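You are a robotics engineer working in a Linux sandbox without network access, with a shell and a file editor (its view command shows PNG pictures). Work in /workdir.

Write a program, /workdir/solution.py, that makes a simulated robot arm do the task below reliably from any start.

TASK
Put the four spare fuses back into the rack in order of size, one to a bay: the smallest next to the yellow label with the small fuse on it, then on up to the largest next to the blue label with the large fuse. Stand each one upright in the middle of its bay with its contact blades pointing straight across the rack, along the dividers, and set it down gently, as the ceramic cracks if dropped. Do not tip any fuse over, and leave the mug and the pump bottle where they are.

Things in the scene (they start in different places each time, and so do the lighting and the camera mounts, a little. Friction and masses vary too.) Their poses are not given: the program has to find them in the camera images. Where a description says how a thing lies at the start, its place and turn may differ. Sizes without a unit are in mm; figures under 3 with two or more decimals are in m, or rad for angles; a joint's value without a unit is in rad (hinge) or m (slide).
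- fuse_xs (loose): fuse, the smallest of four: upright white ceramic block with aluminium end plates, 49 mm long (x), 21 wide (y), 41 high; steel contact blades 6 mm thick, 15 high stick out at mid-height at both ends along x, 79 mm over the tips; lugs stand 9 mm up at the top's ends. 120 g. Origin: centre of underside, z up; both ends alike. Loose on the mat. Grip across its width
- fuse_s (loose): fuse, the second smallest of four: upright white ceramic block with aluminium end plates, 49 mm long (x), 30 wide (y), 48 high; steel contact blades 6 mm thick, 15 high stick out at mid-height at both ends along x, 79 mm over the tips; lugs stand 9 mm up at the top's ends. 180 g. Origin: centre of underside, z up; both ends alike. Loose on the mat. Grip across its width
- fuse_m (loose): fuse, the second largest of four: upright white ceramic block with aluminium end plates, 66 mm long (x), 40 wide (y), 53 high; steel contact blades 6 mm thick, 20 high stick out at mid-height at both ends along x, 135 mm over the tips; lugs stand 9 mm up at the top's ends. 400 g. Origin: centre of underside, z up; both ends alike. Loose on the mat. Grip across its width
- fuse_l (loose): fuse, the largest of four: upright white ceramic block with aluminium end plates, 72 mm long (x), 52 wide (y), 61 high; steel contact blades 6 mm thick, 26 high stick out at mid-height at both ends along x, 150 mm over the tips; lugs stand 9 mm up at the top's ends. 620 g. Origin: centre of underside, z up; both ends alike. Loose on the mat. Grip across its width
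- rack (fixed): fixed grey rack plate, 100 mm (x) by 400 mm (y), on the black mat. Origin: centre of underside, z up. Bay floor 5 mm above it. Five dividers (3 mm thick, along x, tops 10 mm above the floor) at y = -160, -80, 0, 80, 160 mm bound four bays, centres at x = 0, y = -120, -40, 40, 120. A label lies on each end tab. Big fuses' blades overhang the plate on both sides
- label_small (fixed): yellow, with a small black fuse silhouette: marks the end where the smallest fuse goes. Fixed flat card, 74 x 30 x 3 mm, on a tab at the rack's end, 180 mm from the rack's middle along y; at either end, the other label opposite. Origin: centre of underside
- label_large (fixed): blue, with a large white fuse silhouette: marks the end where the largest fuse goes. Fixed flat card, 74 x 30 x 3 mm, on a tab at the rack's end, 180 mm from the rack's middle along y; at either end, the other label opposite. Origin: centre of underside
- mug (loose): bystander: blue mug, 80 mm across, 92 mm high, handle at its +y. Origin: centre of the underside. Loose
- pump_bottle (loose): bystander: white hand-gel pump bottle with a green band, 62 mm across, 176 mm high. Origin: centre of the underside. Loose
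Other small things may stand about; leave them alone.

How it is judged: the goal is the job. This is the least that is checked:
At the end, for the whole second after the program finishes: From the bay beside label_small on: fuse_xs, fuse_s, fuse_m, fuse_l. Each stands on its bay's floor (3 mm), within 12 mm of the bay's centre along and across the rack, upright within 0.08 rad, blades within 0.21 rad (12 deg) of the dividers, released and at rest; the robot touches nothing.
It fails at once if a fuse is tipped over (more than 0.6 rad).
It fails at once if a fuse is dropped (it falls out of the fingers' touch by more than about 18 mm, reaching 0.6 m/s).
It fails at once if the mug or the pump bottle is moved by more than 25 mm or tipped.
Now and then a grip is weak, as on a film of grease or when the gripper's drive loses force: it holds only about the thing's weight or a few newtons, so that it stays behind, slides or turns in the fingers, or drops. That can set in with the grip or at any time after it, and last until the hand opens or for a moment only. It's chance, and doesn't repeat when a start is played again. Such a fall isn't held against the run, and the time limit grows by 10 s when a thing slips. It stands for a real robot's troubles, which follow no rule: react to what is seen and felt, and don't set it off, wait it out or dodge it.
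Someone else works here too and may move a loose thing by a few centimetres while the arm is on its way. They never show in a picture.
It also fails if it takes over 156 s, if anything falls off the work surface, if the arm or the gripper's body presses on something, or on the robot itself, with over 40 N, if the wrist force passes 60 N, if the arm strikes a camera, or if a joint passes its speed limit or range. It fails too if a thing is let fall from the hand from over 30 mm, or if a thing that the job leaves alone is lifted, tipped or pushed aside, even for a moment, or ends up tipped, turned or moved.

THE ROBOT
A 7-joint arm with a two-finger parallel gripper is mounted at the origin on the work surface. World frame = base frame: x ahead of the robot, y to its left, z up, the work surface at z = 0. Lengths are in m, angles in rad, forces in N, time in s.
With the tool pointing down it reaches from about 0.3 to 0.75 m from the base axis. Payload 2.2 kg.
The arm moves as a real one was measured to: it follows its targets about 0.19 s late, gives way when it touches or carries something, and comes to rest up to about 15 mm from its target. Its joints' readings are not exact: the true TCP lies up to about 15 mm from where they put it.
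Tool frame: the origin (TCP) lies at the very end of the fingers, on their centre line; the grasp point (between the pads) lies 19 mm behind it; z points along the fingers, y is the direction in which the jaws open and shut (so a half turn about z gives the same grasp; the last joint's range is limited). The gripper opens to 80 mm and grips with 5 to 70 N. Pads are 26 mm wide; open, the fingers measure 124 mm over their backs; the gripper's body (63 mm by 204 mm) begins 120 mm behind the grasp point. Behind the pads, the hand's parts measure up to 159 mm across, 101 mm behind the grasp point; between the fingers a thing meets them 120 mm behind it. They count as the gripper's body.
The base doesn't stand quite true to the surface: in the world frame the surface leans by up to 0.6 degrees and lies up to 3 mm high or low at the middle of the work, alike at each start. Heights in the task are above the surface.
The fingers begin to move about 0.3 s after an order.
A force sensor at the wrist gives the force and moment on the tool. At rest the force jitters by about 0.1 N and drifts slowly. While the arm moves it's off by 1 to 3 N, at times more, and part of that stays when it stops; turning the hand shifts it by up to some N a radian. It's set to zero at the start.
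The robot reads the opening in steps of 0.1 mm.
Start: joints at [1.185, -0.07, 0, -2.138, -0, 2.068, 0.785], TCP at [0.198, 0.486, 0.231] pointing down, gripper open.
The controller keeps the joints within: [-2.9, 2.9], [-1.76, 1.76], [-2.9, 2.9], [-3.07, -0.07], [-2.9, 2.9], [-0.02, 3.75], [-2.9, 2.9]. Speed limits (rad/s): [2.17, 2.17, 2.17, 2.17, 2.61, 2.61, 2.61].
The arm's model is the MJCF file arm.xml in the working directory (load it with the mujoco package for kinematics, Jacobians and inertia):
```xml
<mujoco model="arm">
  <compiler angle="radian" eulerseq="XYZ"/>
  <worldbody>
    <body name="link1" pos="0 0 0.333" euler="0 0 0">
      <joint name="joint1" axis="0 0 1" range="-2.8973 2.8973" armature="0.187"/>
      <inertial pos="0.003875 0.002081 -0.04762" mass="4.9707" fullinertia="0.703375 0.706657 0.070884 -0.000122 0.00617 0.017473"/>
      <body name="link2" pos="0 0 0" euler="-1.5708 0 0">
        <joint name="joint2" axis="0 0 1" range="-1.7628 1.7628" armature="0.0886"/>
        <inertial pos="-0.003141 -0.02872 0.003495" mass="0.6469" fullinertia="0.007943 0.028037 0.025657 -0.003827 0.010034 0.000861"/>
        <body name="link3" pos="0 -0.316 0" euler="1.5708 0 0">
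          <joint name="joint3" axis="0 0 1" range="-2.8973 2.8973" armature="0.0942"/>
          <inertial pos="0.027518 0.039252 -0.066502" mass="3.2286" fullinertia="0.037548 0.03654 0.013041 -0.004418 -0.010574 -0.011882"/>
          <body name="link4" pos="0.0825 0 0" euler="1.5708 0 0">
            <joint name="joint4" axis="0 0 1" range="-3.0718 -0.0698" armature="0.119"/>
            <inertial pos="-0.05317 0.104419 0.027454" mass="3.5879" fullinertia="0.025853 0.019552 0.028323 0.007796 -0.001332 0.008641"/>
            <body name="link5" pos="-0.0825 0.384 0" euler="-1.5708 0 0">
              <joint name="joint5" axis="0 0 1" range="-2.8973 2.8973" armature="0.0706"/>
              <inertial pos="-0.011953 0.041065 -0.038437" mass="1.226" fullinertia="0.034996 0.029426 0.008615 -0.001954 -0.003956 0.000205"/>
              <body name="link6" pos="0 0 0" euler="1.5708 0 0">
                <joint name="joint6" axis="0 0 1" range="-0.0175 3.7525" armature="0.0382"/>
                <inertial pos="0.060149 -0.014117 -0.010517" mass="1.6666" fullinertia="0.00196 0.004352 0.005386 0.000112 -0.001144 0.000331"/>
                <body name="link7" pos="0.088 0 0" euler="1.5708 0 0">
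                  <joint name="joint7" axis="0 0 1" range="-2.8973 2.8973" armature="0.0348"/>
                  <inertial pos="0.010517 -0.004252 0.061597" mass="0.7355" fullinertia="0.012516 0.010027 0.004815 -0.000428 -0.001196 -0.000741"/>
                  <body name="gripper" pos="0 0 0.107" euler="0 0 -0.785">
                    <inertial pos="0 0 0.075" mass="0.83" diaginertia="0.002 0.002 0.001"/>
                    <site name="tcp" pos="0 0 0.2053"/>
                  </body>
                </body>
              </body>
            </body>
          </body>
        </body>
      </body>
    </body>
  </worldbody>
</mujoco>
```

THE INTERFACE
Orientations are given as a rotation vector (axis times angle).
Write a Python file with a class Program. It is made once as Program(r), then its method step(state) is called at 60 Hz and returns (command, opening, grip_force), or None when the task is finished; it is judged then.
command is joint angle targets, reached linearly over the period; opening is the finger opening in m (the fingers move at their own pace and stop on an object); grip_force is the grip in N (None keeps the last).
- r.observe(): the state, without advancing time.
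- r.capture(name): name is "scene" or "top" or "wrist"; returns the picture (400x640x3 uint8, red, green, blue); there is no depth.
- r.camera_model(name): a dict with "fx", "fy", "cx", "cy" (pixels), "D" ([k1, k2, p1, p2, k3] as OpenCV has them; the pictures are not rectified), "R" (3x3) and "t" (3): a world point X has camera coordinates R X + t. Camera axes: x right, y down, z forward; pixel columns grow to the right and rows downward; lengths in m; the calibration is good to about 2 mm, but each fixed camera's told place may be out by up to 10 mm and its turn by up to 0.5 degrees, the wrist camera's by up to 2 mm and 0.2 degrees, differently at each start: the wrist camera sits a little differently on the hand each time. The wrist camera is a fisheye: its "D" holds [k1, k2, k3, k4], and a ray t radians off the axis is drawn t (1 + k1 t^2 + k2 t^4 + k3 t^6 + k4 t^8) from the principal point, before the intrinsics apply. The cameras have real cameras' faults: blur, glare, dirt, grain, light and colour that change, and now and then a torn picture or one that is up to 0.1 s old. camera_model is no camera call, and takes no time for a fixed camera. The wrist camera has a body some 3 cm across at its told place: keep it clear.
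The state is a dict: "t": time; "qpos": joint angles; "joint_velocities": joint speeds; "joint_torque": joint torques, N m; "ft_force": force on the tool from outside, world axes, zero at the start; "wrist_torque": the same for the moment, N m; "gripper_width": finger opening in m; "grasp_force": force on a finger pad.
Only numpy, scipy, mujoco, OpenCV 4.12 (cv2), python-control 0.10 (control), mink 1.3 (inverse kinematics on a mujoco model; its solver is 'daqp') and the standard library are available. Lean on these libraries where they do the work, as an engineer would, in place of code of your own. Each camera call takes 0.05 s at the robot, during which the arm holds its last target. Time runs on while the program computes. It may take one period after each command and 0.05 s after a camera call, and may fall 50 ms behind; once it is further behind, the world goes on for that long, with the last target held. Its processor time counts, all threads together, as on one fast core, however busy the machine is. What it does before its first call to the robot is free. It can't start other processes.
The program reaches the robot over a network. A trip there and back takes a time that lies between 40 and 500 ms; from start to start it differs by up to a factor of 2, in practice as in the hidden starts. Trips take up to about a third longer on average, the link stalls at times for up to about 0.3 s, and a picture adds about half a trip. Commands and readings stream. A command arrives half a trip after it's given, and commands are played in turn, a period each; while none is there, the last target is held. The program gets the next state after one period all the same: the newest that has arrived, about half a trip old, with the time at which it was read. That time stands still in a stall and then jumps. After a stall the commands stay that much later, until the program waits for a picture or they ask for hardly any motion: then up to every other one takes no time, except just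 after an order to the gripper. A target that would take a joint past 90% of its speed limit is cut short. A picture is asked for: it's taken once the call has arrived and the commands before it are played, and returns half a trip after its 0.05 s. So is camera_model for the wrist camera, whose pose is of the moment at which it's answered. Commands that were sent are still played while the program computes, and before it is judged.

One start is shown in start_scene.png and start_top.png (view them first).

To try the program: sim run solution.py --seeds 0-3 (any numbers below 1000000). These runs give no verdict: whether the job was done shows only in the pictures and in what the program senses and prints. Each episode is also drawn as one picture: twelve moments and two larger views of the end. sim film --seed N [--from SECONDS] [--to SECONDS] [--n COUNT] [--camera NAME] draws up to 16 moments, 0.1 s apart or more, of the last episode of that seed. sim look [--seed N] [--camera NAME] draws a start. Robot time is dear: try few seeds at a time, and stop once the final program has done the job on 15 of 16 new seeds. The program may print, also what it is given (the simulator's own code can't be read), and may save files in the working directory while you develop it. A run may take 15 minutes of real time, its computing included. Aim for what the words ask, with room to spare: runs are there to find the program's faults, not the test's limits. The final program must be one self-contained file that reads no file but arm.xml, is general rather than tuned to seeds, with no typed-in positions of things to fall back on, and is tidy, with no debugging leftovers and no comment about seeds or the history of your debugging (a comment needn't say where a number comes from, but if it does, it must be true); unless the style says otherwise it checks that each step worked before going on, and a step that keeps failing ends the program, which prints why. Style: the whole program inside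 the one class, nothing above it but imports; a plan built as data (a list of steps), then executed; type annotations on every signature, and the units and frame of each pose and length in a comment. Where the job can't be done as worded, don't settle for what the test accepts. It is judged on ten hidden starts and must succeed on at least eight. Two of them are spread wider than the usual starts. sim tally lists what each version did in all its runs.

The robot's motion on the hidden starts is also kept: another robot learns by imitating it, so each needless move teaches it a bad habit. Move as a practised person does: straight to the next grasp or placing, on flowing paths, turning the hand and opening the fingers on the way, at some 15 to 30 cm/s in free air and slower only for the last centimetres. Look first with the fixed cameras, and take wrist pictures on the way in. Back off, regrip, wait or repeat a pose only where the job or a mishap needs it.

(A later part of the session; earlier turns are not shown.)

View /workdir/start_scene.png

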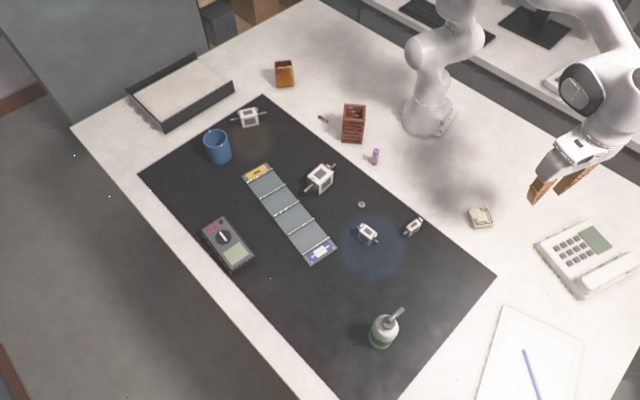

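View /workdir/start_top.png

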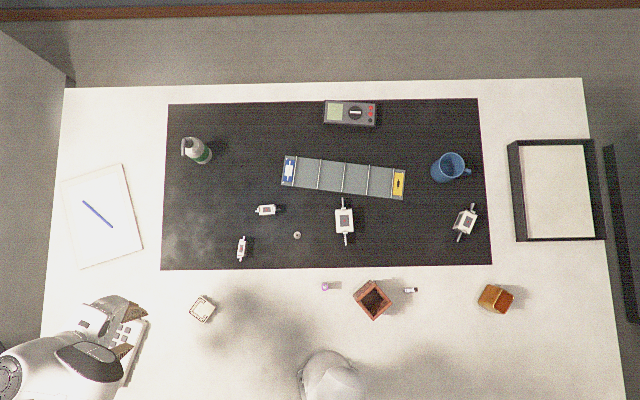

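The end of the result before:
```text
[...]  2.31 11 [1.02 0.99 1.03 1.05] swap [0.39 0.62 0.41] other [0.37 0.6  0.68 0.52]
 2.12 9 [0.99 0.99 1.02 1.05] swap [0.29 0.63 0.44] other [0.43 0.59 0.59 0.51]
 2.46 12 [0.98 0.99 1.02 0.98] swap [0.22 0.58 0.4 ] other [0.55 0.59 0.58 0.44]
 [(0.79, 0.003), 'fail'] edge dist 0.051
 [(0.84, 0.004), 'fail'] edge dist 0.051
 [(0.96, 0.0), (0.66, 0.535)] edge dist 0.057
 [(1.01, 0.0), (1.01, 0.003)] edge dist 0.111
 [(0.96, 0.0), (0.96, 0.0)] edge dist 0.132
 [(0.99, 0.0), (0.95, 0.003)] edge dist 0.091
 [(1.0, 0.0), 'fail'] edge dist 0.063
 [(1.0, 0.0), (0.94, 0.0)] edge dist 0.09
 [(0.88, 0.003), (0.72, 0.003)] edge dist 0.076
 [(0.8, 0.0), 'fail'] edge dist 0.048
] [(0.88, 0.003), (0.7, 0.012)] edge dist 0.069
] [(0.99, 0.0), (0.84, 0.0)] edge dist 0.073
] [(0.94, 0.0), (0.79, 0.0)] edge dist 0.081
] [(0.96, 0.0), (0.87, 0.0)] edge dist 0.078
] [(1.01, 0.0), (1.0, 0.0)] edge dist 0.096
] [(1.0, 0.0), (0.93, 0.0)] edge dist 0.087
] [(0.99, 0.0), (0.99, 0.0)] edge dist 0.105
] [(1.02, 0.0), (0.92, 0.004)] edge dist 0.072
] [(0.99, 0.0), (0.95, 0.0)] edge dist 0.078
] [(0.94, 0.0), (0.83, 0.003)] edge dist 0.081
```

```bash
cd /workdir; sed -n '1,175p' solution.py; echo ......; sed -n '/where the hand goes/,/--- geometry/p' solution.py
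```

```bash
cd /workdir; sed -n '/--- pictures/,$p' solution.py; awk 'length>120{print FILENAME": "FNR}' solution.py | wc -l
```

```text
from collections import Counter, deque
from itertools import combinations, permutations, product
from typing import Any, Callable, Generator, Iterator, NamedTuple

import cv2
import mink
import mujoco
import numpy as np
from scipy.ndimage import map_coordinates, maximum_filter
from scipy.optimize import least_squares, linear_sum_assignment
from scipy.spatial import ConvexHull
from scipy.spatial.transform import Rotation


class Program:
    """Stands four fuses in a rack, in order of size.

    Units are m, rad, N and s throughout. A pose is [x, y, z, roll, pitch, yaw], in the world
    (robot base) frame unless its comment names another. A thing's own frame has its origin at
    the centre of its underside, z up. The hand frame has its origin at the TCP and is the tool
    frame turned half about x: z runs up the fingers, y is the jaws' direction.
    """

    class Setback(Exception):
        """A step did not work; unless that is `final`, it may be tried again after the steps in `mend`."""

        def __init__(self, why: str, *mend: "Program.Step", final: bool = False) -> None:
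            super().__init__(why)
            self.mend, self.final = mend, final

    class Fuse(NamedTuple):
        length: float  # m, body along its own x
        width: float  # m, body along its own y
        height: float  # m, body without the lugs
        span: float  # m, over the blade tips
        blade: float  # m, height of a blade
        mass: float  # kg
        grip: float  # m, TCP above the underside when held

    class View(NamedTuple):
        image: np.ndarray
        model: dict  # as camera_model gives it; R and t take world points to the camera frame
        fisheye: bool

    class Patch(NamedTuple):
        """A picture redrawn on a level plane; columns run along world x, rows along world y."""
        colour: np.ndarray
        grey: np.ndarray
        corner: np.ndarray  # m, world: the point of the plane at pixel (0, 0)
        cell: float  # m per pixel
        eye: np.ndarray  # m, world: the camera

    class Step(NamedTuple):
        action: str  # "pick", "place" or "check"
        name: str  # the fuse, or "rack"

    FUSES = {"fuse_xs": Fuse(0.049, 0.021, 0.041, 0.079, 0.015, 0.12, 0.015),
             "fuse_s": Fuse(0.049, 0.030, 0.048, 0.079, 0.015, 0.18, 0.017),
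             "fuse_m": Fuse(0.066, 0.040, 0.053, 0.135, 0.020, 0.40, 0.018),
             "fuse_l": Fuse(0.072, 0.052, 0.061, 0.150, 0.026, 0.62, 0.020)}
    LUG = 0.009  # m, lugs above a fuse's top
    PLATE = (0.5, 0.55)  # the dark plate on a fuse's top, as shares of its length and width
    # The rack frame's +y points to the small label.
    BAY_Y = {"fuse_xs": 0.12, "fuse_s": 0.04, "fuse_m": -0.04, "fuse_l": -0.12}  # m, rack frame
    RACK_HALF = (0.05, 0.20)  # m, half size of the plate along its x and y
    FLOOR = 0.005  # m, bay floor above the rack's origin
    DIVIDER = 0.015  # m, divider tops above the rack's origin

    BAY_SLACK = (0.008, 0.14)  # m, rad: a fuse further than this from true in its bay is set again

    RATE = 60  # Hz
    TRIES = 4  # setbacks with one fuse before giving up
    GRIP = 45.0  # N
    SQUEEZE = 0.0055  # m, the most by which the opening differs from a held fuse's width
    TOUCH, BUMP = 3.0, 8.0  # N, upward push that tells an expected and an unexpected contact
    DOT = 0.07  # least redness, see _redness, that counts as the dot on a fuse's top
    CRUISE, LIFT, APPROACH, CREEP = 0.26, 0.2, 0.12, 0.022  # m/s
    TURN = 1.2  # rad/s, of the hand
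    CLUTTER = 0.17  # m, TCP height kept beyond the mat, where unmapped things stand
    # How the arm gives way, for feedforward: springs at the joints (N m/rad) and at the flange
    # (N/m, N m/rad), dry friction and the gravity it leaves uncompensated (N m).
    JOINT_SPRINGS = np.diag([40.0, 30.0, 50.0, 25.0, 35.0, 25.0, 10.0])
    FLANGE_SPRINGS = np.diag([400.0, 400.0, 400.0, 15.0, 15.0, 15.0])
    FRICTION = np.array([0.15, 0.35, 0.15, 0.35, 0.3, 0.65, 0.3])
    SAG = np.array([-0.1, -1.1, 0.0, 0.65, 0.0, 0.22, -0.05])

    def __init__(self, r: Any) -> None:
        self.robot = r
        self.arm = mujoco.MjModel.from_xml_path("arm.xml")
        self.readings = mink.Configuration(self.arm)
        self.limits = [mink.ConfigurationLimit(self.arm)]
        self.reach = mink.FrameTask("tcp", "site", position_cost=1.0, orientation_cost=0.5)
        self.posture = mink.PostureTask(self.arm, cost=[0, 0, 0.02, 0, 0, 0, 0])  # elbow upright
        self.posture.set_target(np.zeros(7))

        self.state = r.observe()
        self.lens = r.camera_model("wrist")
        to_camera = np.vstack([np.c_[self.lens["R"], self.lens["t"]], (0, 0, 0, 1)])
        self.hand_to_camera = to_camera @ self._matrix(self._hand())  # 4x4, m
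        self.joints = mink.Configuration(self.arm, np.array(self.state["qpos"]))  # where the joints should be
        self.target = self._hand()  # pose the hand should have
        self.heading = np.zeros(7)  # -1 to 1, the way each joint last went
        self.lead = np.zeros(7)  # rad, feedforward on top of the joints' targets
        self.load = 0.0  # kg in the hand
        self.opening = 0.08  # m
        self.lifts = deque([0.0], maxlen=8)  # N, the latest upward forces on the tool

        self.mat = np.empty((0, 2))  # m, world xy of its corners
        self.rack = np.zeros(6)  # pose
        self.fuses: dict[str, np.ndarray] = {}  # poses
        self.bystanders = np.empty((0, 7))  # boxes, see _boxes
        self.ground = 0.0  # m, world z of the surface where it was last seen
        self.rack_seen = False  # by the wrist camera, which ties the map to the joint readings
        self.held: str | None = None
        self.in_hand = np.eye(4)  # 4x4, m: the held fuse in the hand frame
        self.last_held = self.target  # pose of the hand when it last felt the fuse
        self.placed: set[str] = set()
        self.commands = self._run()

    @property
    def doubt(self) -> float:
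        """How far (m) the map may be off for the hand."""
        return 0.012 if self.rack_seen else 0.03

    def step(self, state: dict) -> tuple[np.ndarray, float, float] | None:
        self.state = state
        self.lifts.append(state["ft_force"][2])
        joints = next(self.commands, None)
        return None if joints is None else (joints, self.opening, self.GRIP)

    # ------------------------------------------------------------------ the plan

    def _run(self) -> Iterator[np.ndarray]:
        """Look, make the plan and carry it out; a setback puts the steps that mend it in front."""
        plan: deque[Program.Step] = deque()
        setbacks: Counter[str] = Counter()
        actions = {"pick": self._pick, "place": self._place, "check": self._check}
        while not plan:
            try:
                self._survey(self._fixed_view("top"), self._fixed_view("scene"))
                plan.extend(self._make_plan())
            except self.Setback as why:
                setbacks["survey"] += 1
                if setbacks["survey"] >= self.TRIES:
                    print(f"stopped: {why}")
                    return
        while plan:
            step = plan.popleft()
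            try:
                yield from actions[step.action](step.name)
            except self.Setback as why:
                print(f"{self.state['t']:.1f} s: {step.action} {step.name}: {why}")
                setbacks[step.name] += 1
                if why.final or setbacks[step.name] >= self.TRIES:
                    print(f"stopped: {step.action} {step.name} keeps failing: {why}")
                    return
                plan.extendleft(reversed([*why.mend, step]))
        print("done: the four fuses stand in their bays")

    def _make_plan(self) -> list[Step]:
        """Pick and place steps in the shortest order in which no fuse is in another's way."""
        bays = {name: self._bay(name) for name in self.FUSES}

        def crowding(name: str, at: np.ndarray, boxes: np.ndarray) -> float:
            """Penalty (m of travel) for holding a fuse at the pose `at` within 0.025 m of the boxes."""
            fuse = self.FUSES[name]
            points = np.vstack([self._hand_points(fuse.width + 0.03) + (0, 0, fuse.grip), self._fuse_points(fuse)])
            return 50 * max(0.0, 0.025 - self._clearance(self._apply(self._matrix(at), points), boxes))

        before = {}
        for a, b in permutations(self.FUSES, 2):
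            loose, racked = self._fuse_boxes(b, self.fuses[b]), self._fuse_boxes(a, bays[a])
            before[a, b] = (crowding(a, self.fuses[a], loose) + crowding(a, bays[a], loose)
                            + crowding(b, self.fuses[b], racked))
        # The map is least sure at the first pick, so that one had better be in the open.
......
    # ------------------------------------------------------------------ where the hand goes

    def _bay(self, name: str) -> np.ndarray:
        """Pose of the fuse standing in its bay, turned so that the wrist camera faces outward."""
        centre = self._apply(self._matrix(self.rack), np.array([0.0, self.BAY_Y[name], self.FLOOR]))
        return np.r_[centre, 0.0, 0.0, self._nearest_turn(self.rack[5], np.arctan2(self.rack[1], self.rack[0]))]

    def _off_bay(self, name: str) -> np.ndarray:
        """The fuse's pose in its bay's frame."""
        off = self._pose(np.linalg.inv(self._matrix(self._bay(name))) @ self._matrix(self.fuses[name]))
        off[5] = self._nearest_turn(off[5], 0.0)
        return off

    def _true_in_bay(self, name: str, share: float = 1.0) -> bool:
        """Whether the fuse is within this share of the slack allowed in its bay."""
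        off = np.abs(self._off_bay(name)) / share
        return off[:2].max() < self.BAY_SLACK[0] and off[5] < self.BAY_SLACK[1]

    def _facing(self, pose: np.ndarray) -> np.ndarray:
        """A fuse's pose, turned half about its own z if that brings its yaw nearer the hand's."""
        if np.cos(pose[5] - self.target[5]) >= 0:
            return pose
        return self._pose(self._matrix(pose) @ np.diag([-1.0, -1.0, 1.0, 1.0]))

    def _hand_for(self, pose: np.ndarray) -> np.ndarray:
        """The hand's pose that gives the held fuse the pose `pose`."""
        hand = self._pose(self._matrix(pose) @ np.linalg.inv(self.in_hand))
        hand[5] = self._nearest_turn(hand[5], pose[5])
        return hand

    def _choose_grasp(self, name: str) -> tuple[np.ndarray, float]:
        """Hand pose and opening (m) across the fuse's width: least turning and leaning that keeps clear."""
        fuse, pose, bay = self.FUSES[name], self.fuses[name], self._bay(name)
        rack, things = np.split(self._boxes(name), [1])
        ahead = self._nearest_turn(pose[5], np.arctan2(pose[1], pose[0]))
        options = [(abs(yaw - self.target[5]) + abs(yaw - bay[5]) + 6 * abs(pitch) + 20 * (0.04 - room), yaw, pitch, room)
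                   for yaw, pitch, room in product(ahead + np.pi * np.arange(-1, 2), (0, -0.2, 0.2, -0.4, 0.4), (0.04, 0.022))]
        least, best = np.inf, None
        for effort, yaw, pitch, room in sorted(options):
            if effort >= least:
                break
            opening = min(0.08, fuse.width + room)
            grasp = np.r_[self._apply(self._matrix(pose), np.array([0, 0, fuse.grip + 0.019])), 0.0, pitch, yaw]
            grasp[:3] = self._apply(self._matrix(grasp), np.array([0, 0, -0.019]))
            points = self._apply(self._matrix(grasp), self._hand_points(opening))
            if self._clearance(points, rack) < 0.006 and name not in self.placed:
                grasp[2] = max(grasp[2], self.ground + self.DIVIDER + 0.005)
            cost = effort + 400 * max(0.0, 0.012 - self._clearance(points, things))
            if cost < least and self._reachable(grasp) and self._reachable(bay + (0, 0, 0.06, 0, pitch, 0)):
                least, best = cost, (grasp, opening)
        if best is None:
            raise self.Setback("it is out of reach")
        return best

    def _fuse_boxes(self, name: str, pose: np.ndarray) -> np.ndarray:
        """Boxes (see _boxes) round a fuse's body and blades."""
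        fuse = self.FUSES[name]
        return np.array([(*pose[:2], pose[5], fuse.length / 2 + 0.005, fuse.width / 2, 0, fuse.height + self.LUG + self.FLOOR),
                         (*pose[:2], pose[5], fuse.span / 2, 0.003, 0, (fuse.height + fuse.blade) / 2 + self.FLOOR)])

    def _boxes(self, but: str | None) -> np.ndarray:
        """All that stands about but one fuse, the rack first.

        Rows of x, y (m, world), yaw, half length, half width, corner radius, height above the surface (m).
        """
        return np.vstack([(*self.rack[:2], self.rack[5], *self.RACK_HALF, 0, self.DIVIDER), self.bystanders,
                          *[self._fuse_boxes(name, pose) for name, pose in self.fuses.items() if name != but]])

    @staticmethod
    def _gaps(points: np.ndarray, boxes: np.ndarray) -> np.ndarray:
        """Level distance (m) from each point (m, world) to each box."""
        x, y = points[..., 0, None] - boxes[:, 0], points[..., 1, None] - boxes[:, 1]
        cos, sin = np.cos(boxes[:, 2]), np.sin(boxes[:, 2])
        along, across = np.abs(x * cos + y * sin) - boxes[:, 3], np.abs(y * cos - x * sin) - boxes[:, 4]
        return np.hypot(np.maximum(along, 0), np.maximum(across, 0)) - boxes[:, 5]

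    def _clearance(self, points: np.ndarray, boxes: np.ndarray) -> float:
        """Least distance (m) from points (m, world) to boxes."""
        return float(np.maximum(self._gaps(points, boxes), points[:, 2, None] - self.ground - boxes[:, 6]).min())

    @staticmethod
    def _finger_points(opening: float) -> np.ndarray:
        """Points (m, hand frame) on the wedge-shaped fingers at an opening (m)."""
        heights = np.linspace(0, 0.12, 7)
        return np.array([(x, side * (opening / 2 + back * thickness), z)
                         for z, thickness in zip(heights, np.interp(heights, (0, 0.04, 0.12), (0.012, 0.022, 0.04)))
                         for x, side, back in product((-0.013, 0.013), (1, -1), (0, 1))])

    def _hand_points(self, opening: float) -> np.ndarray:
        """Points (m, hand frame) on the fingers at an opening (m), the gripper's body and the camera."""
        body = [(x, y, 0.139) for x, y in product((-0.032, 0, 0.032), np.linspace(-0.102, 0.102, 9))]
        camera = np.linalg.inv(self.hand_to_camera)[:3, 3] + self._corners(0.02, 0.02, -0.02)
        return np.vstack([self._finger_points(opening), body, camera])

    @staticmethod
    def _fuse_points(fuse: Fuse) -> np.ndarray:
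        """Points (m, own frame) on the undersides of a fuse's body and blades."""
        body = [(x * fuse.length / 2, y * fuse.width / 2, 0) for x, y in product((-1, 0, 1), repeat=2)]
        return np.array(body + [(x * fuse.span / 2, 0, (fuse.height - fuse.blade) / 2) for x in (-1, -0.75, 0.75, 1)])

    def _carried_points(self, opening: float) -> np.ndarray:
        """Points (m, hand frame) on the hand and what it holds."""
        if self.held is None:
            return self._hand_points(opening)
        return np.vstack([self._hand_points(opening), self._apply(self.in_hand, self._fuse_points(self.FUSES[self.held]))])

    def _surface(self, pose: np.ndarray) -> float:
        """World z (m) of the mat or the rack's floor under a pose."""
        return self.ground + (self.FLOOR if self._gaps(pose, self._boxes(None))[0] <= 0 else 0.0)

    def _on_mat(self, pose: np.ndarray) -> bool:
        return cv2.pointPolygonTest(self.mat.astype(np.float32), tuple(pose[:2]), False) > 0

    def _safe_heights(self, poses: np.ndarray, opening: float, beside: float, above: float) -> np.ndarray:
        """Lowest TCP z (m, world) at each hand pose that stays `above` (m) all that is within `beside` (m)."""
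        boxes = self._boxes(self.held)
        offsets = self._carried_points(opening) @ Rotation.from_euler("xyz", poses[:, 3:]).as_matrix().transpose(0, 2, 1)
        tops = np.where(self._gaps(poses[:, None, :3] + offsets, boxes) < beside, boxes[:, 6], 0).max(-1)
        return self.ground + above + (tops - offsets[..., 2]).max(-1)

    # ------------------------------------------------------------------ moving

    def _travel(self, goal: np.ndarray, opening: float, stop: Callable[[], bool] = bool) -> Generator[np.ndarray, None, bool]:
        """One arch to the pose `goal`, clear of everything, setting the opening (m) on the way.

        Returns whether `stop` cut it short.
        """
        share = np.linspace(0, 1, 25)
        poses = self.target + share[:, None] * (goal - self.target)
        # Margins in m; the one beside also covers things that have been moved since they were seen.
        heights = self._safe_heights(poses, max(opening, self.state["gripper_width"]), 0.04, 0.018)
        heights = np.maximum(heights, [self.ground + (0 if self._on_mat(pose) else self.CLUTTER) for pose in poses])
        if self.held:  # straight up until the fingers would be clear of a fuse that stayed behind
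            heights[0] = max(heights[0], self.ground + self.FUSES[self.held].height + self.LUG + 0.012)
        heights[0] = max(heights[0], self.target[2])
        far = np.linalg.norm(goal[:2] - self.target[:2]) > 0.08
        heights[-1] = max(heights[-1], goal[2] + (0.012 if far else 0.0))
        outline = np.c_[np.r_[share, 0, 1], np.r_[heights, -1, -1]]
        ridge = np.sort(ConvexHull(outline).vertices)[:-2]
        poses[:, 2] = heights
        speeds = [self.LIFT] + [self.CRUISE] * (len(ridge) - 1) + [0.15]  # m/s
        path = self._smooth([self.target, *poses[ridge], goal], speeds, 0.5)
        risen = np.argmax(path[:, 2] > min(heights[0], path[:, 2].max()) - 0.015)
        if (yield from self._follow(path, stop, orders={risen: opening})):
            return True
        return (yield from self._hold(0.12, stop))

    def _smooth(self, poses: list[np.ndarray], speeds: list[float], blend: float) -> np.ndarray:
        """Hand poses, one per period, through `poses` at `speeds` (m/s), corners rounded over `blend` (s)."""
        corners = np.array(poses)
        legs = np.diff(corners, axis=0)
        times = np.r_[0, np.cumsum(np.maximum(np.linalg.norm(legs[:, :3], axis=1) / speeds,
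                                              np.linalg.norm(legs[:, 3:], axis=1) / self.TURN) + 1e-6)]
        window = np.hanning(int(blend * self.RATE))
        ticks = np.arange(2 - len(window), times[-1] * self.RATE + len(window)) / self.RATE
        return np.column_stack([np.convolve(np.interp(ticks, times, column), window / window.sum(), "valid")
                                for column in corners.T])

    def _follow(self, path: np.ndarray, stop: Callable[[], bool] = bool, braking: float = 0.2,
                orders: dict[int, float] | None = None) -> Generator[np.ndarray, None, bool]:
        """Play hand poses, with `orders` of openings (m) by index; brakes over `braking` (s) if `stop` says so."""
        for index, pose in enumerate(path):
            if stop():
                for place in index - 1 + np.cumsum(np.linspace(1, 0, int(braking * self.RATE))):
                    yield self._command(np.array([np.interp(place, range(len(path)), column) for column in path.T]))
                return True
            self.opening = (orders or {}).get(index, self.opening)
            yield self._command(pose)
        return False

    def _hold(self, seconds: float, stop: Callable[[], bool] = bool) -> Generator[np.ndarray, None, bool]:
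        """Stay put for up to `seconds`; returns whether `stop` ended it."""
        for _ in range(int(seconds * self.RATE)):
            if stop():
                return True
            yield self._command(self.target)
        return False

    def _relax(self) -> Iterator[np.ndarray]:
        """Stop pressing: take the target back to the height at which the hand was stopped."""
        for height in np.linspace(self.target[2], self._hand()[2], 4)[1:]:
            yield self._command(np.r_[self.target[:2], height, self.target[3:]], moving=False)

    def _solve(self, joints: mink.Configuration, pose: np.ndarray, rounds: int) -> None:
        """Move a joint configuration towards the hand pose."""
        self.reach.set_target(mink.SE3.from_matrix(self._matrix(pose) @ np.diag([1.0, -1.0, -1.0, 1.0])))
        for _ in range(rounds):
            velocity = mink.solve_ik(joints, [self.reach, self.posture], 1.0, "daqp", damping=1e-4, limits=self.limits)
            joints.integrate_inplace(velocity, 1.0)

    def _reachable(self, pose: np.ndarray) -> bool:
        """Whether the arm can take the hand pose, its yaw as given, with the joints well in range."""
        bearing = np.arctan2(pose[1], pose[0])
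        last = bearing + np.pi / 4 - pose[5]
        if abs(last) > 2.7:
            return False
        joints = mink.Configuration(self.arm, np.array([bearing, 0.4, 0.0, -2.0, 0.0, 2.4, last]))
        self._solve(joints, pose, 6)
        spare = np.minimum(joints.q - self.arm.jnt_range[:, 0], self.arm.jnt_range[:, 1] - joints.q).min()
        return np.linalg.norm(self.reach.compute_error(joints)) < 0.003 and spare > 0.05 and joints.q[3] < -0.6

    def _command(self, pose: np.ndarray, moving: bool = True) -> np.ndarray:
        """Joint targets (rad) that hold the hand at the pose against friction, sag and load."""
        self.target, before = pose, self.joints.q
        self._solve(self.joints, pose, 1)
        self.heading = np.clip(self.heading + (self.joints.q - before) / 0.002, -1, 1) * moving
        flange, tcp = np.zeros((6, 7)), np.zeros((3, 7))
        mujoco.mj_jacBody(self.arm, self.joints.data, flange[:3], flange[3:], self.arm.body("gripper").id)
        mujoco.mj_jacSite(self.arm, self.joints.data, tcp, None, self.arm.site("tcp").id)
        torque = self.FRICTION * self.heading + self.SAG + 9.81 * self.load * tcp[2]
        lead = np.linalg.solve(self.JOINT_SPRINGS + flange.T @ self.FLANGE_SPRINGS @ flange, torque)
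        self.lead += 0.25 * (lead - self.lead)
        return self.joints.q + self.lead

    def _hand(self) -> np.ndarray:
        """The hand's pose by the latest joint readings."""
        self.readings.update(np.asarray(self.state["qpos"]))
        tool = self.readings.get_transform_frame_to_world("tcp", "site").as_matrix()
        return self._pose(tool @ np.diag([1.0, -1.0, -1.0, 1.0]))

    # ------------------------------------------------------------------ geometry
```

```text
    # ------------------------------------------------------------------ pictures

    def _fixed_view(self, camera: str) -> View:
        return self.View(self.robot.capture(camera), self.robot.camera_model(camera), False)

    def _wrist_view(self) -> View:
        """A wrist picture, posed by the joint readings that come back with it."""
        image = self.robot.capture("wrist")
        self.state = self.robot.observe()
        self.lifts.extend([self.state["ft_force"][2]] * self.lifts.maxlen)
        to_camera = self.hand_to_camera @ np.linalg.inv(self._matrix(self._hand()))
        return self.View(image, {**self.lens, "R": to_camera[:3, :3], "t": to_camera[:3, 3]}, True)

    def _flatten(self, view: View, centre: np.ndarray, half: tuple[float, float], cell: float) -> Patch:
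        """Redraw a view on the level plane through `centre` (m, world), `half` (m) to each side."""
        model = view.model
        corner = centre[:3] - (*half, 0.0)
        to_camera = np.c_[model["R"][:, :2] * cell, model["R"] @ corner + model["t"]]
        intrinsics = np.array([[model["fx"], 0, model["cx"]], [0, model["fy"], model["cy"]], [0, 0, 1]])
        size = tuple(int(round(2 * h / cell)) + 1 for h in half)
        maps = (cv2.fisheye if view.fisheye else cv2).initUndistortRectifyMap(
            intrinsics, np.asarray(model["D"], float), np.linalg.inv(to_camera), np.eye(3), size, cv2.CV_32FC1)
        colour = cv2.remap(view.image, *maps, cv2.INTER_LINEAR, borderMode=cv2.BORDER_REPLICATE).astype(np.float32)
        return self.Patch(colour, cv2.cvtColor(colour, cv2.COLOR_RGB2GRAY), corner, cell, -model["R"].T @ model["t"])

    @staticmethod
    def _pixels(patch: Patch, points: np.ndarray) -> np.ndarray:
        """Where points (m, world) show in a patch (column, row)."""
        rays = points - patch.eye
        on_plane = patch.eye[:2] + rays[..., :2] * (patch.corner[2] - patch.eye[2]) / rays[..., 2:]
        return (on_plane - patch.corner[:2]) / patch.cell

    @staticmethod
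    def _fill(canvas: np.ndarray, pixels: np.ndarray, shade: float) -> None:
        cv2.fillConvexPoly(canvas, cv2.convexHull(np.round(pixels * 16).astype(np.int32)), shade, shift=4)

    def _fuse_faces(self, fuse: Fuse) -> list[tuple[np.ndarray, float]]:
        """A fuse seen from above: corners (m, own frame) and brightness of its parts, back to front."""
        x, y, top = fuse.length / 2, fuse.width / 2, fuse.height
        low, high = (top - fuse.blade) / 2, (top + fuse.blade) / 2
        lugs = [(self._corners(0.003, 0.008, top, top + self.LUG, x=end), 0.9) for end in (x + 0.002, -x - 0.002)]
        return [(self._corners(fuse.span / 2, 0.003, low, high), 0.3), (self._corners(x, y, 0.0, top), 0.4),
                (self._corners(fuse.span / 2, 0.003, high), 0.7), (self._corners(x, y, top), 1.0), *lugs,
                (self._corners(x * self.PLATE[0], y * self.PLATE[1], top), 0.45)]

    def _lid_faces(self, fuse: Fuse) -> list[tuple[np.ndarray, float]]:
        """Only a fuse's top and the plate on it: corners (m, own frame) and brightness."""
        x, y = fuse.length / 2, fuse.width / 2
        return [(self._corners(x, y, fuse.height), 1.0),
                (self._corners(x * self.PLATE[0], y * self.PLATE[1], fuse.height), 0.5)]

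    @staticmethod
    def _drum(radius: float, *heights: float) -> np.ndarray:
        """Points (m, own frame) round an upright cylinder at each of the heights."""
        return np.array([(radius * np.cos(a), radius * np.sin(a), z) for z in heights for a in np.arange(16) * np.pi / 8])

    @staticmethod
    def _correlate(window: np.ndarray, sketch: np.ndarray, mask: np.ndarray) -> np.ndarray:
        """Normalised correlation within a mask, at each place of the sketch in the window."""
        count = mask.sum()
        sketch = (sketch - (sketch * mask).sum() / count) * mask
        window = window - window.mean()
        shared, total, squares = (cv2.matchTemplate(a, b, cv2.TM_CCORR)
                                  for a, b in ((window, sketch), (window, mask), (window ** 2, mask)))
        variation = np.maximum(squares - total ** 2 / count, 0.01 * count * window.var() + 1e-9)
        return shared / np.sqrt(variation * (sketch ** 2).sum())

    def _match(self, patch: Patch, faces: list[tuple[np.ndarray, float]], guess: np.ndarray, reach: float,
               yaws: np.ndarray, margin: float = 0.012, avoid: np.ndarray = np.empty((0, 2))) -> tuple[float, np.ndarray]:
        """Correlate sketches of a thing with a patch: the best score (up to 1) and its pose.

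        Tries the yaws (rad) within `reach` (m) of the pose `guess`, but not at `avoid` (xy in m, world).
        The thing is taken to have a dark `margin` (m) round it.
        """
        fine, rim, steps = 3, int(margin / patch.cell), int(reach / patch.cell)
        disc = cv2.getStructuringElement(cv2.MORPH_ELLIPSE, (2 * rim + 1,) * 2)
        stride = patch.cell * (patch.eye[2] - guess[2] - faces[-1][0][0, 2]) / (patch.eye[2] - patch.corner[2])
        shifts = np.stack(np.meshgrid(*[np.arange(-steps, steps + 1) * stride] * 2), -1)
        allowed = (np.linalg.norm(guess[:2] + shifts[:, :, None] - avoid, axis=-1) > 0.035).all(-1)
        best = (-1.0, guess)
        for yaw in yaws:
            frame = self._matrix(np.r_[guess[:3], 0, 0, yaw])
            shapes = [self._pixels(patch, self._apply(frame, corners)) for corners, _ in faces]
            low = np.floor(np.vstack(shapes).min(0)) - rim
            size = (np.ceil(np.vstack(shapes).max(0)) + rim + 1 - low).astype(int)
            sketch = np.zeros(size[::-1] * fine, np.float32)
            for shape, (_, shade) in zip(shapes, faces):
                self._fill(sketch, (shape - low) * fine + (fine - 1) / 2, shade)
            sketch = cv2.resize(sketch, size, interpolation=cv2.INTER_AREA)
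            mask = cv2.dilate((sketch > (0 if rim else 0.25)).astype(np.float32), disc)
            window = cv2.getRectSubPix(patch.grey, size + 2 * steps, low + (size - 1) / 2)
            scores = self._correlate(window, cv2.GaussianBlur(sketch, (0, 0), 0.6), mask) * allowed
            peak = np.unravel_index(scores.argmax(), scores.shape)
            if scores[peak] > best[0]:
                best = (float(scores[peak]), np.r_[guess[:2] + shifts[peak], guess[2], 0, 0, yaw])
        return best

    @staticmethod
    def _rim(half_x: float, half_y: float, z: float, spacing: float, bright_inside: bool) -> np.ndarray:
        """Samples on a level rectangle's edge: rows of point (m, own frame) and direction to the dark side."""
        rows = []
        for axis, side in product((0, 1), (1, -1)):
            across, along = ((half_x, half_y), (half_y, half_x))[axis]
            for offset in np.linspace(-1, 1, max(3, int(2 * along / spacing))) * (along - 0.002):
                row = np.array([0, 0, z, 0, 0, 0])
                row[[axis, 1 - axis, 3 + axis]] = side * across, offset, side if bright_inside else -side
                rows.append(row)
        return np.array(rows)

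    def _fuse_edges(self, fuse: Fuse) -> np.ndarray:
        """Edge samples (m, own frame) of a fuse's top, where no lug covers it, and of its plate."""
        x, y = fuse.length / 2, fuse.width / 2
        outline = self._rim(x, y, fuse.height, 0.002, True)
        plate = self._rim(x * self.PLATE[0], y * self.PLATE[1], fuse.height, 0.0015, False)
        return np.vstack([outline[np.abs(outline[:, 1]) > 0.0102], plate])

    def _fit(self, patch: Patch, edges: np.ndarray, guess: np.ndarray, spread: np.ndarray,
             searches: tuple[float, ...], parent: np.ndarray = np.eye(4)) -> tuple[float, np.ndarray]:
        """Pull a thing's edges onto those in a patch: the share of them that agree, and the pose.

        `guess` and the result are poses in the frame `parent`; `spread` is how far each of the six
        may be off (m, rad); `searches` is how far (m) edges are sought in each round.
        """
        grey = cv2.GaussianBlur(patch.grey, (0, 0), 0.8)

        def project(change: np.ndarray, points: np.ndarray) -> np.ndarray:
            return self._pixels(patch, self._apply(parent @ self._matrix(guess + change[:6] * spread), points))

        # The seventh unknown is the bloom (pixels) by which bright areas spread into dark ones.
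        change, misses = np.zeros(7), np.full(1, np.inf)
        for search in searches:
            start = project(change, edges[:, :3])
            normals = project(change, edges[:, :3] + 0.001 * edges[:, 3:]) - start
            normals /= np.linalg.norm(normals, axis=1, keepdims=True)
            reach = search / patch.cell
            offsets = np.arange(-reach - 1, reach + 1.01, 0.25)
            probes = start[:, None] + offsets[:, None] * normals[:, None]
            profiles = map_coordinates(grey, (probes[..., 1], probes[..., 0]), order=1, mode="nearest")
            falls, offsets = profiles[:, :-4] - profiles[:, 4:], offsets[2:-2]
            peaks = (falls[:, 1:-1] >= falls[:, :-2]) & (falls[:, 1:-1] > falls[:, 2:]) & (falls[:, 1:-1] > 2.5)
            merit = np.where(peaks, falls[:, 1:-1], 0) * np.exp(-0.5 * (offsets[1:-1] / reach) ** 2)
            seen = merit.max(1) > 0
            if seen.sum() < 12:
                return 0.0, guess
            telling = seen | (profiles.min(1) < 245)  # in burnt-out areas an edge cannot show
            normals, points = normals[seen], edges[seen, :3]
            targets = start[seen] + offsets[1:-1][merit[seen].argmax(1), None] * normals
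            scale = max(0.5, reach / 4)  # pixels

            def miss(change: np.ndarray) -> np.ndarray:
                return ((targets - project(change, points)) * normals).sum(1) - 0.5 * change[6]

            def cost(change: np.ndarray) -> np.ndarray:
                error = miss(change)  # weighted down, as neighbouring samples share their errors
                return np.r_[0.4 * np.sign(error) * np.sqrt(np.log1p((error / scale) ** 2)), change]

            change = least_squares(cost, change, method="lm", ftol=1e-3, max_nfev=80).x
            misses = np.abs(miss(change))
        return float((misses < 1).sum() / max(telling.sum(), 0.55 * len(edges))), guess + change[:6] * spread

    # ------------------------------------------------------------------ finding things

    def _survey(self, top: View, scene: View) -> None:
        """Make the map from the fixed cameras: the mat, the rack, the bystanders and the fuses."""
        middle, half = np.array([0.55, 0.0, 0.0]), (0.45, 0.75)  # m, world: all the arm can work on
        ground = self._flatten(top, middle, half, 0.004)
        self.mat = self._find_mat(ground)
        self.rack = self._find_rack(top, ground, self.mat)
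        centre = np.r_[self.mat.mean(0), 0.05]
        patches = [self._flatten(view, centre, tuple(np.ptp(self.mat, axis=0) / 2 + 0.06), 0.003) for view in (top, scene)]
        self.bystanders = self._find_bystanders(patches, self.mat, self.rack)
        self.fuses = self._find_fuses(patches, self.mat, self.rack)

    @staticmethod
    def _peaks(patch: Patch, strength: np.ndarray, count: int) -> list[np.ndarray]:
        """Poses on the surface under the highest peaks of a map laid out like the patch."""
        rows, columns = np.nonzero((strength == maximum_filter(strength, 21)) & (strength > 0.12 * strength.max()))
        return [np.r_[patch.corner[:2] + patch.cell * np.array([columns[i], rows[i]]), np.zeros(4)]
                for i in np.argsort(-strength[rows, columns])[:count]]

    def _find_mat(self, ground: Patch) -> np.ndarray:
        """The black mat's outline (xy in m, world): the dark region that the bright table encloses."""
        grey = cv2.GaussianBlur(ground.grey, (0, 0), 1).astype(np.uint8)
        dark = cv2.threshold(grey, 0, 1, cv2.THRESH_BINARY_INV | cv2.THRESH_OTSU)[1]
        dark = cv2.morphologyEx(dark, cv2.MORPH_OPEN, np.ones((7, 7), np.uint8))
        region = max(cv2.findContours(dark, cv2.RETR_EXTERNAL, cv2.CHAIN_APPROX_SIMPLE)[0], key=cv2.contourArea)
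        return cv2.boxPoints(cv2.minAreaRect(region)) * ground.cell + ground.corner[:2]

    def _open_mat(self, patch: Patch, mat: np.ndarray, rack: np.ndarray | None) -> np.ndarray:
        """Mask of the patch's pixels that show the mat or what stands on it, the rack left out."""
        mask = np.zeros(patch.grey.shape, np.uint8)
        self._fill(mask, self._pixels(patch, np.c_[mat, np.zeros(len(mat))]), 1)
        if rack is not None:
            plate = self._apply(self._matrix(rack), self._corners(*self.RACK_HALF, 0.0, self.DIVIDER))
            self._fill(mask, self._pixels(patch, plate), 0)
        return cv2.erode(mask, np.ones((5, 5), np.uint8)) > 0

    def _find_rack(self, top: View, ground: Patch, mat: np.ndarray) -> np.ndarray:
        """The rack's pose from the top camera, its +y towards the yellow label."""
        inside = self._open_mat(ground, mat, None)
        grey = np.where(inside, ground.grey, np.median(ground.grey[inside]))
        coarse = ground._replace(grey=cv2.pyrDown(grey), cell=2 * ground.cell)
        guess = np.r_[mat.mean(0), np.zeros(4)]
        _, guess = self._match(coarse, [(self._corners(*self.RACK_HALF, self.FLOOR), 1.0)], guess, 0.3, np.radians(np.arange(-90, 90, 5)))
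        patch = self._flatten(top, guess[:3] + (0, 0, self.FLOOR), (0.25, 0.25), 0.0025)
        spread = np.array([0.02, 0.02, 1e-4, 1e-4, 1e-4, 0.1])
        share, rack = self._fit(patch, self._rim(*self.RACK_HALF, self.FLOOR, 0.005, True), guess, spread,
                                (0.015, 0.008, 0.005))
        labels = np.array([[(x, end * 0.18, 0.008) for x in (-0.03, -0.02, 0.02, 0.03)] for end in (1, -1)])
        column, row = np.round(self._pixels(patch, self._apply(self._matrix(rack), labels))).astype(int).T
        yellowness = (cv2.blur(patch.colour, (5, 5))[row, column] @ (0.5, 0.5, -1.0)).mean(0)
        if share < 0.5 or abs(yellowness[0] - yellowness[1]) < 15:
            raise self.Setback("the rack and its labels are not clear in the top picture")
        rack[5] += 0 if yellowness[0] > yellowness[1] else np.pi
        return rack

    def _find_bystanders(self, patches: list[Patch], mat: np.ndarray, rack: np.ndarray) -> np.ndarray:
        """Boxes round the bottle and the mug, found where both cameras see their green and blue."""
        inside = self._open_mat(patches[0], mat, rack)

        def find(channel: int, faces: list[tuple[np.ndarray, float]]) -> np.ndarray:
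            tints = [(p.colour[..., channel] - np.delete(p.colour, channel, 2).max(2)) / (p.grey + 40) for p in patches]
            both = np.minimum(*[cv2.GaussianBlur(t - np.median(t[inside]), (0, 0), 7) for t in tints]) * inside
            found = []
            for spot in self._peaks(patches[0], both, 3):
                matches = [self._match(p._replace(grey=t), faces, spot, 0.04, np.zeros(1)) for p, t in zip(patches, tints)]
                found.append((matches[0][0] + matches[1][0], matches[0][1][:2]))
            if not found:
                raise self.Setback("the mug or the bottle does not show")
            return max(found, key=lambda match: match[0])[1]

        mug = find(2, [(self._drum(0.04, 0.0, 0.092), 1.0)])
        bottle = find(1, [(self._drum(0.031, 0.025, 0.075), 1.0), (self._drum(0.031, 0.075), 0.01)])
        # The radii take in the mug's handle and the bottle's spout, whichever way they point.
        return np.array([(*mug, 0, 0, 0, 0.068, 0.092), (*bottle, 0, 0, 0, 0.052, 0.18)])

    def _find_fuses(self, patches: list[Patch], mat: np.ndarray, rack: np.ndarray) -> dict[str, np.ndarray]:
        """Poses of the four fuses: sketches are matched to the red dots and bright spots on the mat."""
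        cleaned = []
        for patch in patches:
            inside = self._open_mat(patch, mat, rack)
            level = cv2.medianBlur(np.where(inside, patch.grey, np.median(patch.grey[inside])).astype(np.uint8), 61)
            cleaned.append(patch._replace(grey=np.where(inside, patch.grey - level, 0).astype(np.float32)))
        top, scene = cleaned
        coarse = top._replace(grey=cv2.pyrDown(top.grey), cell=2 * top.cell)
        redness, around = self._redness(patches[0]), np.radians(np.arange(0, 180, 20))
        lit = cv2.GaussianBlur(patches[0].grey, (0, 0), 3) > np.median(patches[0].grey) + 25  # no grain on the mat
        dots = self._peaks(top, redness * lit * (redness > self.DOT), 8)
        spots = self._peaks(top, cv2.GaussianBlur(top.grey, (0, 0), 5), 11)
        spots += [dot for dot in dots if all(np.linalg.norm(spot - dot) > 0.04 for spot in spots)]  # m
        spots = [spot for spot in spots if self._gaps(spot, self.bystanders).min() > 0]
        scores, poses = np.zeros((len(self.FUSES), len(spots))), {}
        for (j, spot), (i, fuse) in product(enumerate(spots), enumerate(self.FUSES.values())):
            faces, lid = self._fuse_faces(fuse), self._lid_faces(fuse)
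            # Start from the outline or, as that fails over the mat's edge, from the top's markings. Reaches in m.
            promise, guess = self._match(coarse, faces, spot, 0.02, around)
            dot = next((dot for dot in dots if np.linalg.norm(spot - dot) <= 0.04), None)
            if promise < 0.7:
                if dot is None:
                    continue
                _, guess = self._match(patches[0], lid, dot, 0.004, around, 0.0)
            above, pose = self._match(top, faces, guess, 0.01, guess[5] + np.radians([-12, -4, 4, 12]))
            marked, _ = self._match(patches[0], lid, pose, 0.004, pose[5:], 0.0)
            aside, _ = self._match(scene, faces, pose, 0.03, pose[5:])
            dotted = any(np.linalg.norm(pose[:2] - dot[:2]) < 0.012 for dot in dots)  # m
            scores[i, j], poses[i, j] = 0.55 * above + 0.2 * marked + 0.25 * aside + 0.15 * dotted, pose
        pairs = list(zip(*linear_sum_assignment(scores, maximize=True)))
        self.dbg = scores, pairs
        if sum(scores[pair] > 0.63 for pair in pairs) < len(self.FUSES):
            raise self.Setback("not all four fuses are clear in the fixed cameras' pictures")
        return {name: poses[pair] for name, pair in zip(self.FUSES, pairs)}

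    @staticmethod
    def _redness(patch: Patch) -> np.ndarray:
        """How much each pixel stands out as a red dot some 0.007 m across; brown counts for nothing."""
        red, green, blue = patch.colour.transpose(2, 0, 1)
        redness = np.maximum((red - green - np.abs(green - blue)) / (green + 60), 0)
        dot, around = (cv2.GaussianBlur(redness, (0, 0), size / patch.cell) for size in (0.002, 0.006))
        return dot - around

    def _find_dot(self, view: View, name: str, guess: np.ndarray, reach: float) -> np.ndarray | None:
        """The red dot on a fuse's top (m, world), within `reach` (m) of where the pose `guess` has it."""
        top = self._apply(self._matrix(guess), np.array([0, 0, self.FUSES[name].height]))
        patch = self._flatten(view, top, (reach + 0.01,) * 2, 0.001)
        strength = self._redness(patch._replace(colour=cv2.medianBlur(patch.colour, 3)))
        for other, pose in self.fuses.items():
            if other != name:
                dot = self._pixels(patch, pose[:3] + (0, 0, self.FUSES[other].height))
                cv2.circle(strength, dot.astype(int), 25, 0, -1)
        _, peak, _, pixel = cv2.minMaxLoc(strength[10:-10, 10:-10])
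        self.note("dot", name, round(peak, 3), patch.corner + np.r_[np.add(pixel, 10) * patch.cell, 0] - top)
        return patch.corner + np.r_[np.add(pixel, 10) * patch.cell, 0] if peak > self.DOT else None

    def _locate(self, view: View, name: str, guess: np.ndarray, reach: float, depth: float) -> np.ndarray | None:
        """A standing fuse's pose in a wrist picture, or None if it is not made out.

        It is sought within `reach` (m) of the pose `guess`, whose z is good to about `depth` (m).
        """
        fuse = self.FUSES[name]
        guess = np.r_[guess[:3], 0, 0, guess[5]]
        patch = self._flatten(view, guess[:3] + (0, 0, fuse.height), (reach + 0.07,) * 2, 0.001)
        patch = patch._replace(grey=patch.colour[..., 1:].mean(2))  # the brown fingers come out dark
        coarse = patch._replace(grey=cv2.pyrDown(patch.grey), cell=2 * patch.cell)
        near, around = np.radians([-10, 0, 10]), np.radians(np.arange(-90, 90, 12))
        # The top's markings tell a fuse on any background; its outline does when glare hides them.
        searches = [(self._fuse_faces(fuse), guess, reach, turns, 0.008) for turns in (near, around)]
        dot = self._find_dot(view, name, guess, reach)
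        if dot is not None:
            start = np.r_[dot[:2], guess[2:]]
            searches[:0] = [(self._lid_faces(fuse), start, 0.002, turns, 0.0) for turns in (near, around)]
        others = np.array([pose[:2] for other, pose in self.fuses.items() if other != name])
        spread = np.array([0.005, 0.005, depth, 0.005, 0.005, 0.15])
        best = (0.0, guess)
        for faces, start, distance, turns, margin in searches:
            likeness, pose = self._match(coarse, faces, start, distance, guess[5] + turns, margin, others)
            share, pose = self._fit(patch, self._fuse_edges(fuse), pose, spread, (0.004, 0.0025, 0.002))
            red, _, blue = cv2.getRectSubPix(patch.colour, (17, 17), self._pixels(
                patch, pose[:3] + (0, 0, fuse.height))).reshape(-1, 3).mean(0)
            self.note("locate", name, margin, round(likeness, 2), round(share, 2), round(blue / red, 2), pose - guess)
            if blue > 0.7 * red and share > best[0]:  # or it is the ribs of a finger
                best = (share, pose)
            if best[0] > 0.72:
                break
        return best[1] if best[0] > 0.55 else None

    def _find_from_above(self, name: str) -> None:
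        """Measure the fuse under the hand, and the loose ones beside it, with the wrist camera."""
        guess = self.fuses[name]
        guess[2] = self._surface(guess)
        for reach in (0.06, 0.13):
            view = self._wrist_view()
            pose = self._locate(view, name, guess, reach, self.doubt / 4)
            if pose is not None:
                break
        else:
            raise self.Setback("it is not to be seen standing near where it was")
        if self._surface(pose) == self.ground:
            self.ground = pose[2]
        if not self.rack_seen:
            for thing in (self.rack, *self.fuses.values()):
                thing[2] = self.ground
        self.fuses[name] = pose
        self._find_neighbours(view, name, 0.14)

    def _find_neighbours(self, view: View, name: str, within: float) -> None:
        """Bring the other fuses `within` (m) of the hand up to date from their dots, to keep clear of them."""
        for other, pose in self.fuses.items():
            if other != name and np.linalg.norm(pose[:2] - self.target[:2]) < within:
                dot = self._find_dot(view, other, pose, 0.04)
                if dot is not None:
                    pose[:2] = dot[:2]

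    def _rack_edges(self, patch: Patch, rack: np.ndarray) -> np.ndarray:
        """Edge samples (m, own frame) of the plate and the dividers' far sides that nothing hides."""
        frame = self._matrix(rack)
        eye = self._apply(np.linalg.inv(frame), patch.eye)
        dividers = [(x, y + side * 0.0015, self.DIVIDER, 0, side, 0) for y in np.arange(-2, 3) * 0.08
                    for side in (np.sign(y - eye[1]),) for x in np.linspace(-0.045, 0.045, 12)]
        edges = np.vstack([self._rim(*self.RACK_HALF, self.FLOOR, 0.005, True), dividers])
        hand = self._matrix(self._hand())
        fingers = self._finger_points(self.state["gripper_width"])
        shapes = [self._apply(hand, fingers[fingers[:, 1] * side > 0]) for side in (1, -1)]
        for name, pose in self.fuses.items():
            place = hand @ self.in_hand if name == self.held else self._matrix(pose)
            shapes += [self._apply(place, corners) for corners, _ in self._fuse_faces(self.FUSES[name])]
        hidden = np.zeros(patch.grey.shape, np.uint8)
        for shape in shapes:
            self._fill(hidden, self._pixels(patch, shape), 1)
        column, row = self._pixels(patch, self._apply(frame, edges[:, :3])).T
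        return edges[map_coordinates(cv2.dilate(hidden, np.ones((9, 9), np.uint8)), (row, column), order=0) == 0]

    def _find_rack_from_above(self) -> View:
        """Measure the rack with the wrist camera and shift the map to suit; returns the picture."""
        plate = [(self._corners(*self.RACK_HALF, self.FLOOR), 1.0)]
        spread = np.array([0.01, 0.01, self.doubt / 4, 0.01, 0.01, 0.03])
        for attempt in range(3):
            view = self._wrist_view()
            patch = self._flatten(view, self.rack[:3] + (0, 0, self.FLOOR), (0.26, 0.26), 0.0015)
            guess = self.rack
            if attempt or not self.rack_seen:
                coarse = patch._replace(grey=cv2.pyrDown(cv2.pyrDown(patch.grey)), cell=4 * patch.cell)
                _, guess = max((self._match(coarse, plate, self.rack + (0, 0, rise, 0, 0, 0), 0.04, self.rack[5:])
                                for rise in np.linspace(-0.015, 0.015, 5)), key=lambda match: match[0])
            share, rack = self._fit(patch, self._rack_edges(patch, guess), guess, spread, (0.013, 0.007, 0.003))
            self.note("rack", round(share, 2), rack - self.rack)
            if share > 0.6:
                break
        else:
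            raise self.Setback("the rack is not clear in the wrist picture")
        shift, motion = rack[:3] - self.rack[:3], self._matrix(rack) @ np.linalg.inv(self._matrix(self.rack))
        for name, pose in self.fuses.items():
            pose[:3] = self._apply(motion, pose[:3]) if name in self.placed else pose[:3] + shift
        self.bystanders[:, :2] += shift[:2]
        self.mat += shift[:2]
        self.rack, self.ground, self.rack_seen = rack, rack[2], True
        return view

    def _find_in_hand(self, view: View) -> None:
        """See from its red dot whether the held fuse has slid down in the fingers, and allow for it."""
        hand = self._matrix(self._hand())
        frame = hand @ self.in_hand
        dot = self._find_dot(view, self.held, self._pose(frame), 0.018)
        if dot is None:
            return
        top = self._apply(frame, np.array([0, 0, self.FUSES[self.held].height]))
        eye = -view.model["R"].T @ view.model["t"]
        # Where the sight line to the dot passes the plumb line through the place expected for it.
        sight = dot - eye
        slide = eye[2] + sight[2] * ((top - eye)[:2] @ sight[:2]) / (sight[:2] @ sight[:2]) - top[2]
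        self.note("slide", round(slide, 4))
        if slide < -0.008:
            frame[2, 3] += max(slide, -0.035)
            self.in_hand = np.linalg.inv(hand) @ frame

    def note(self, *a):
        pass
11
```

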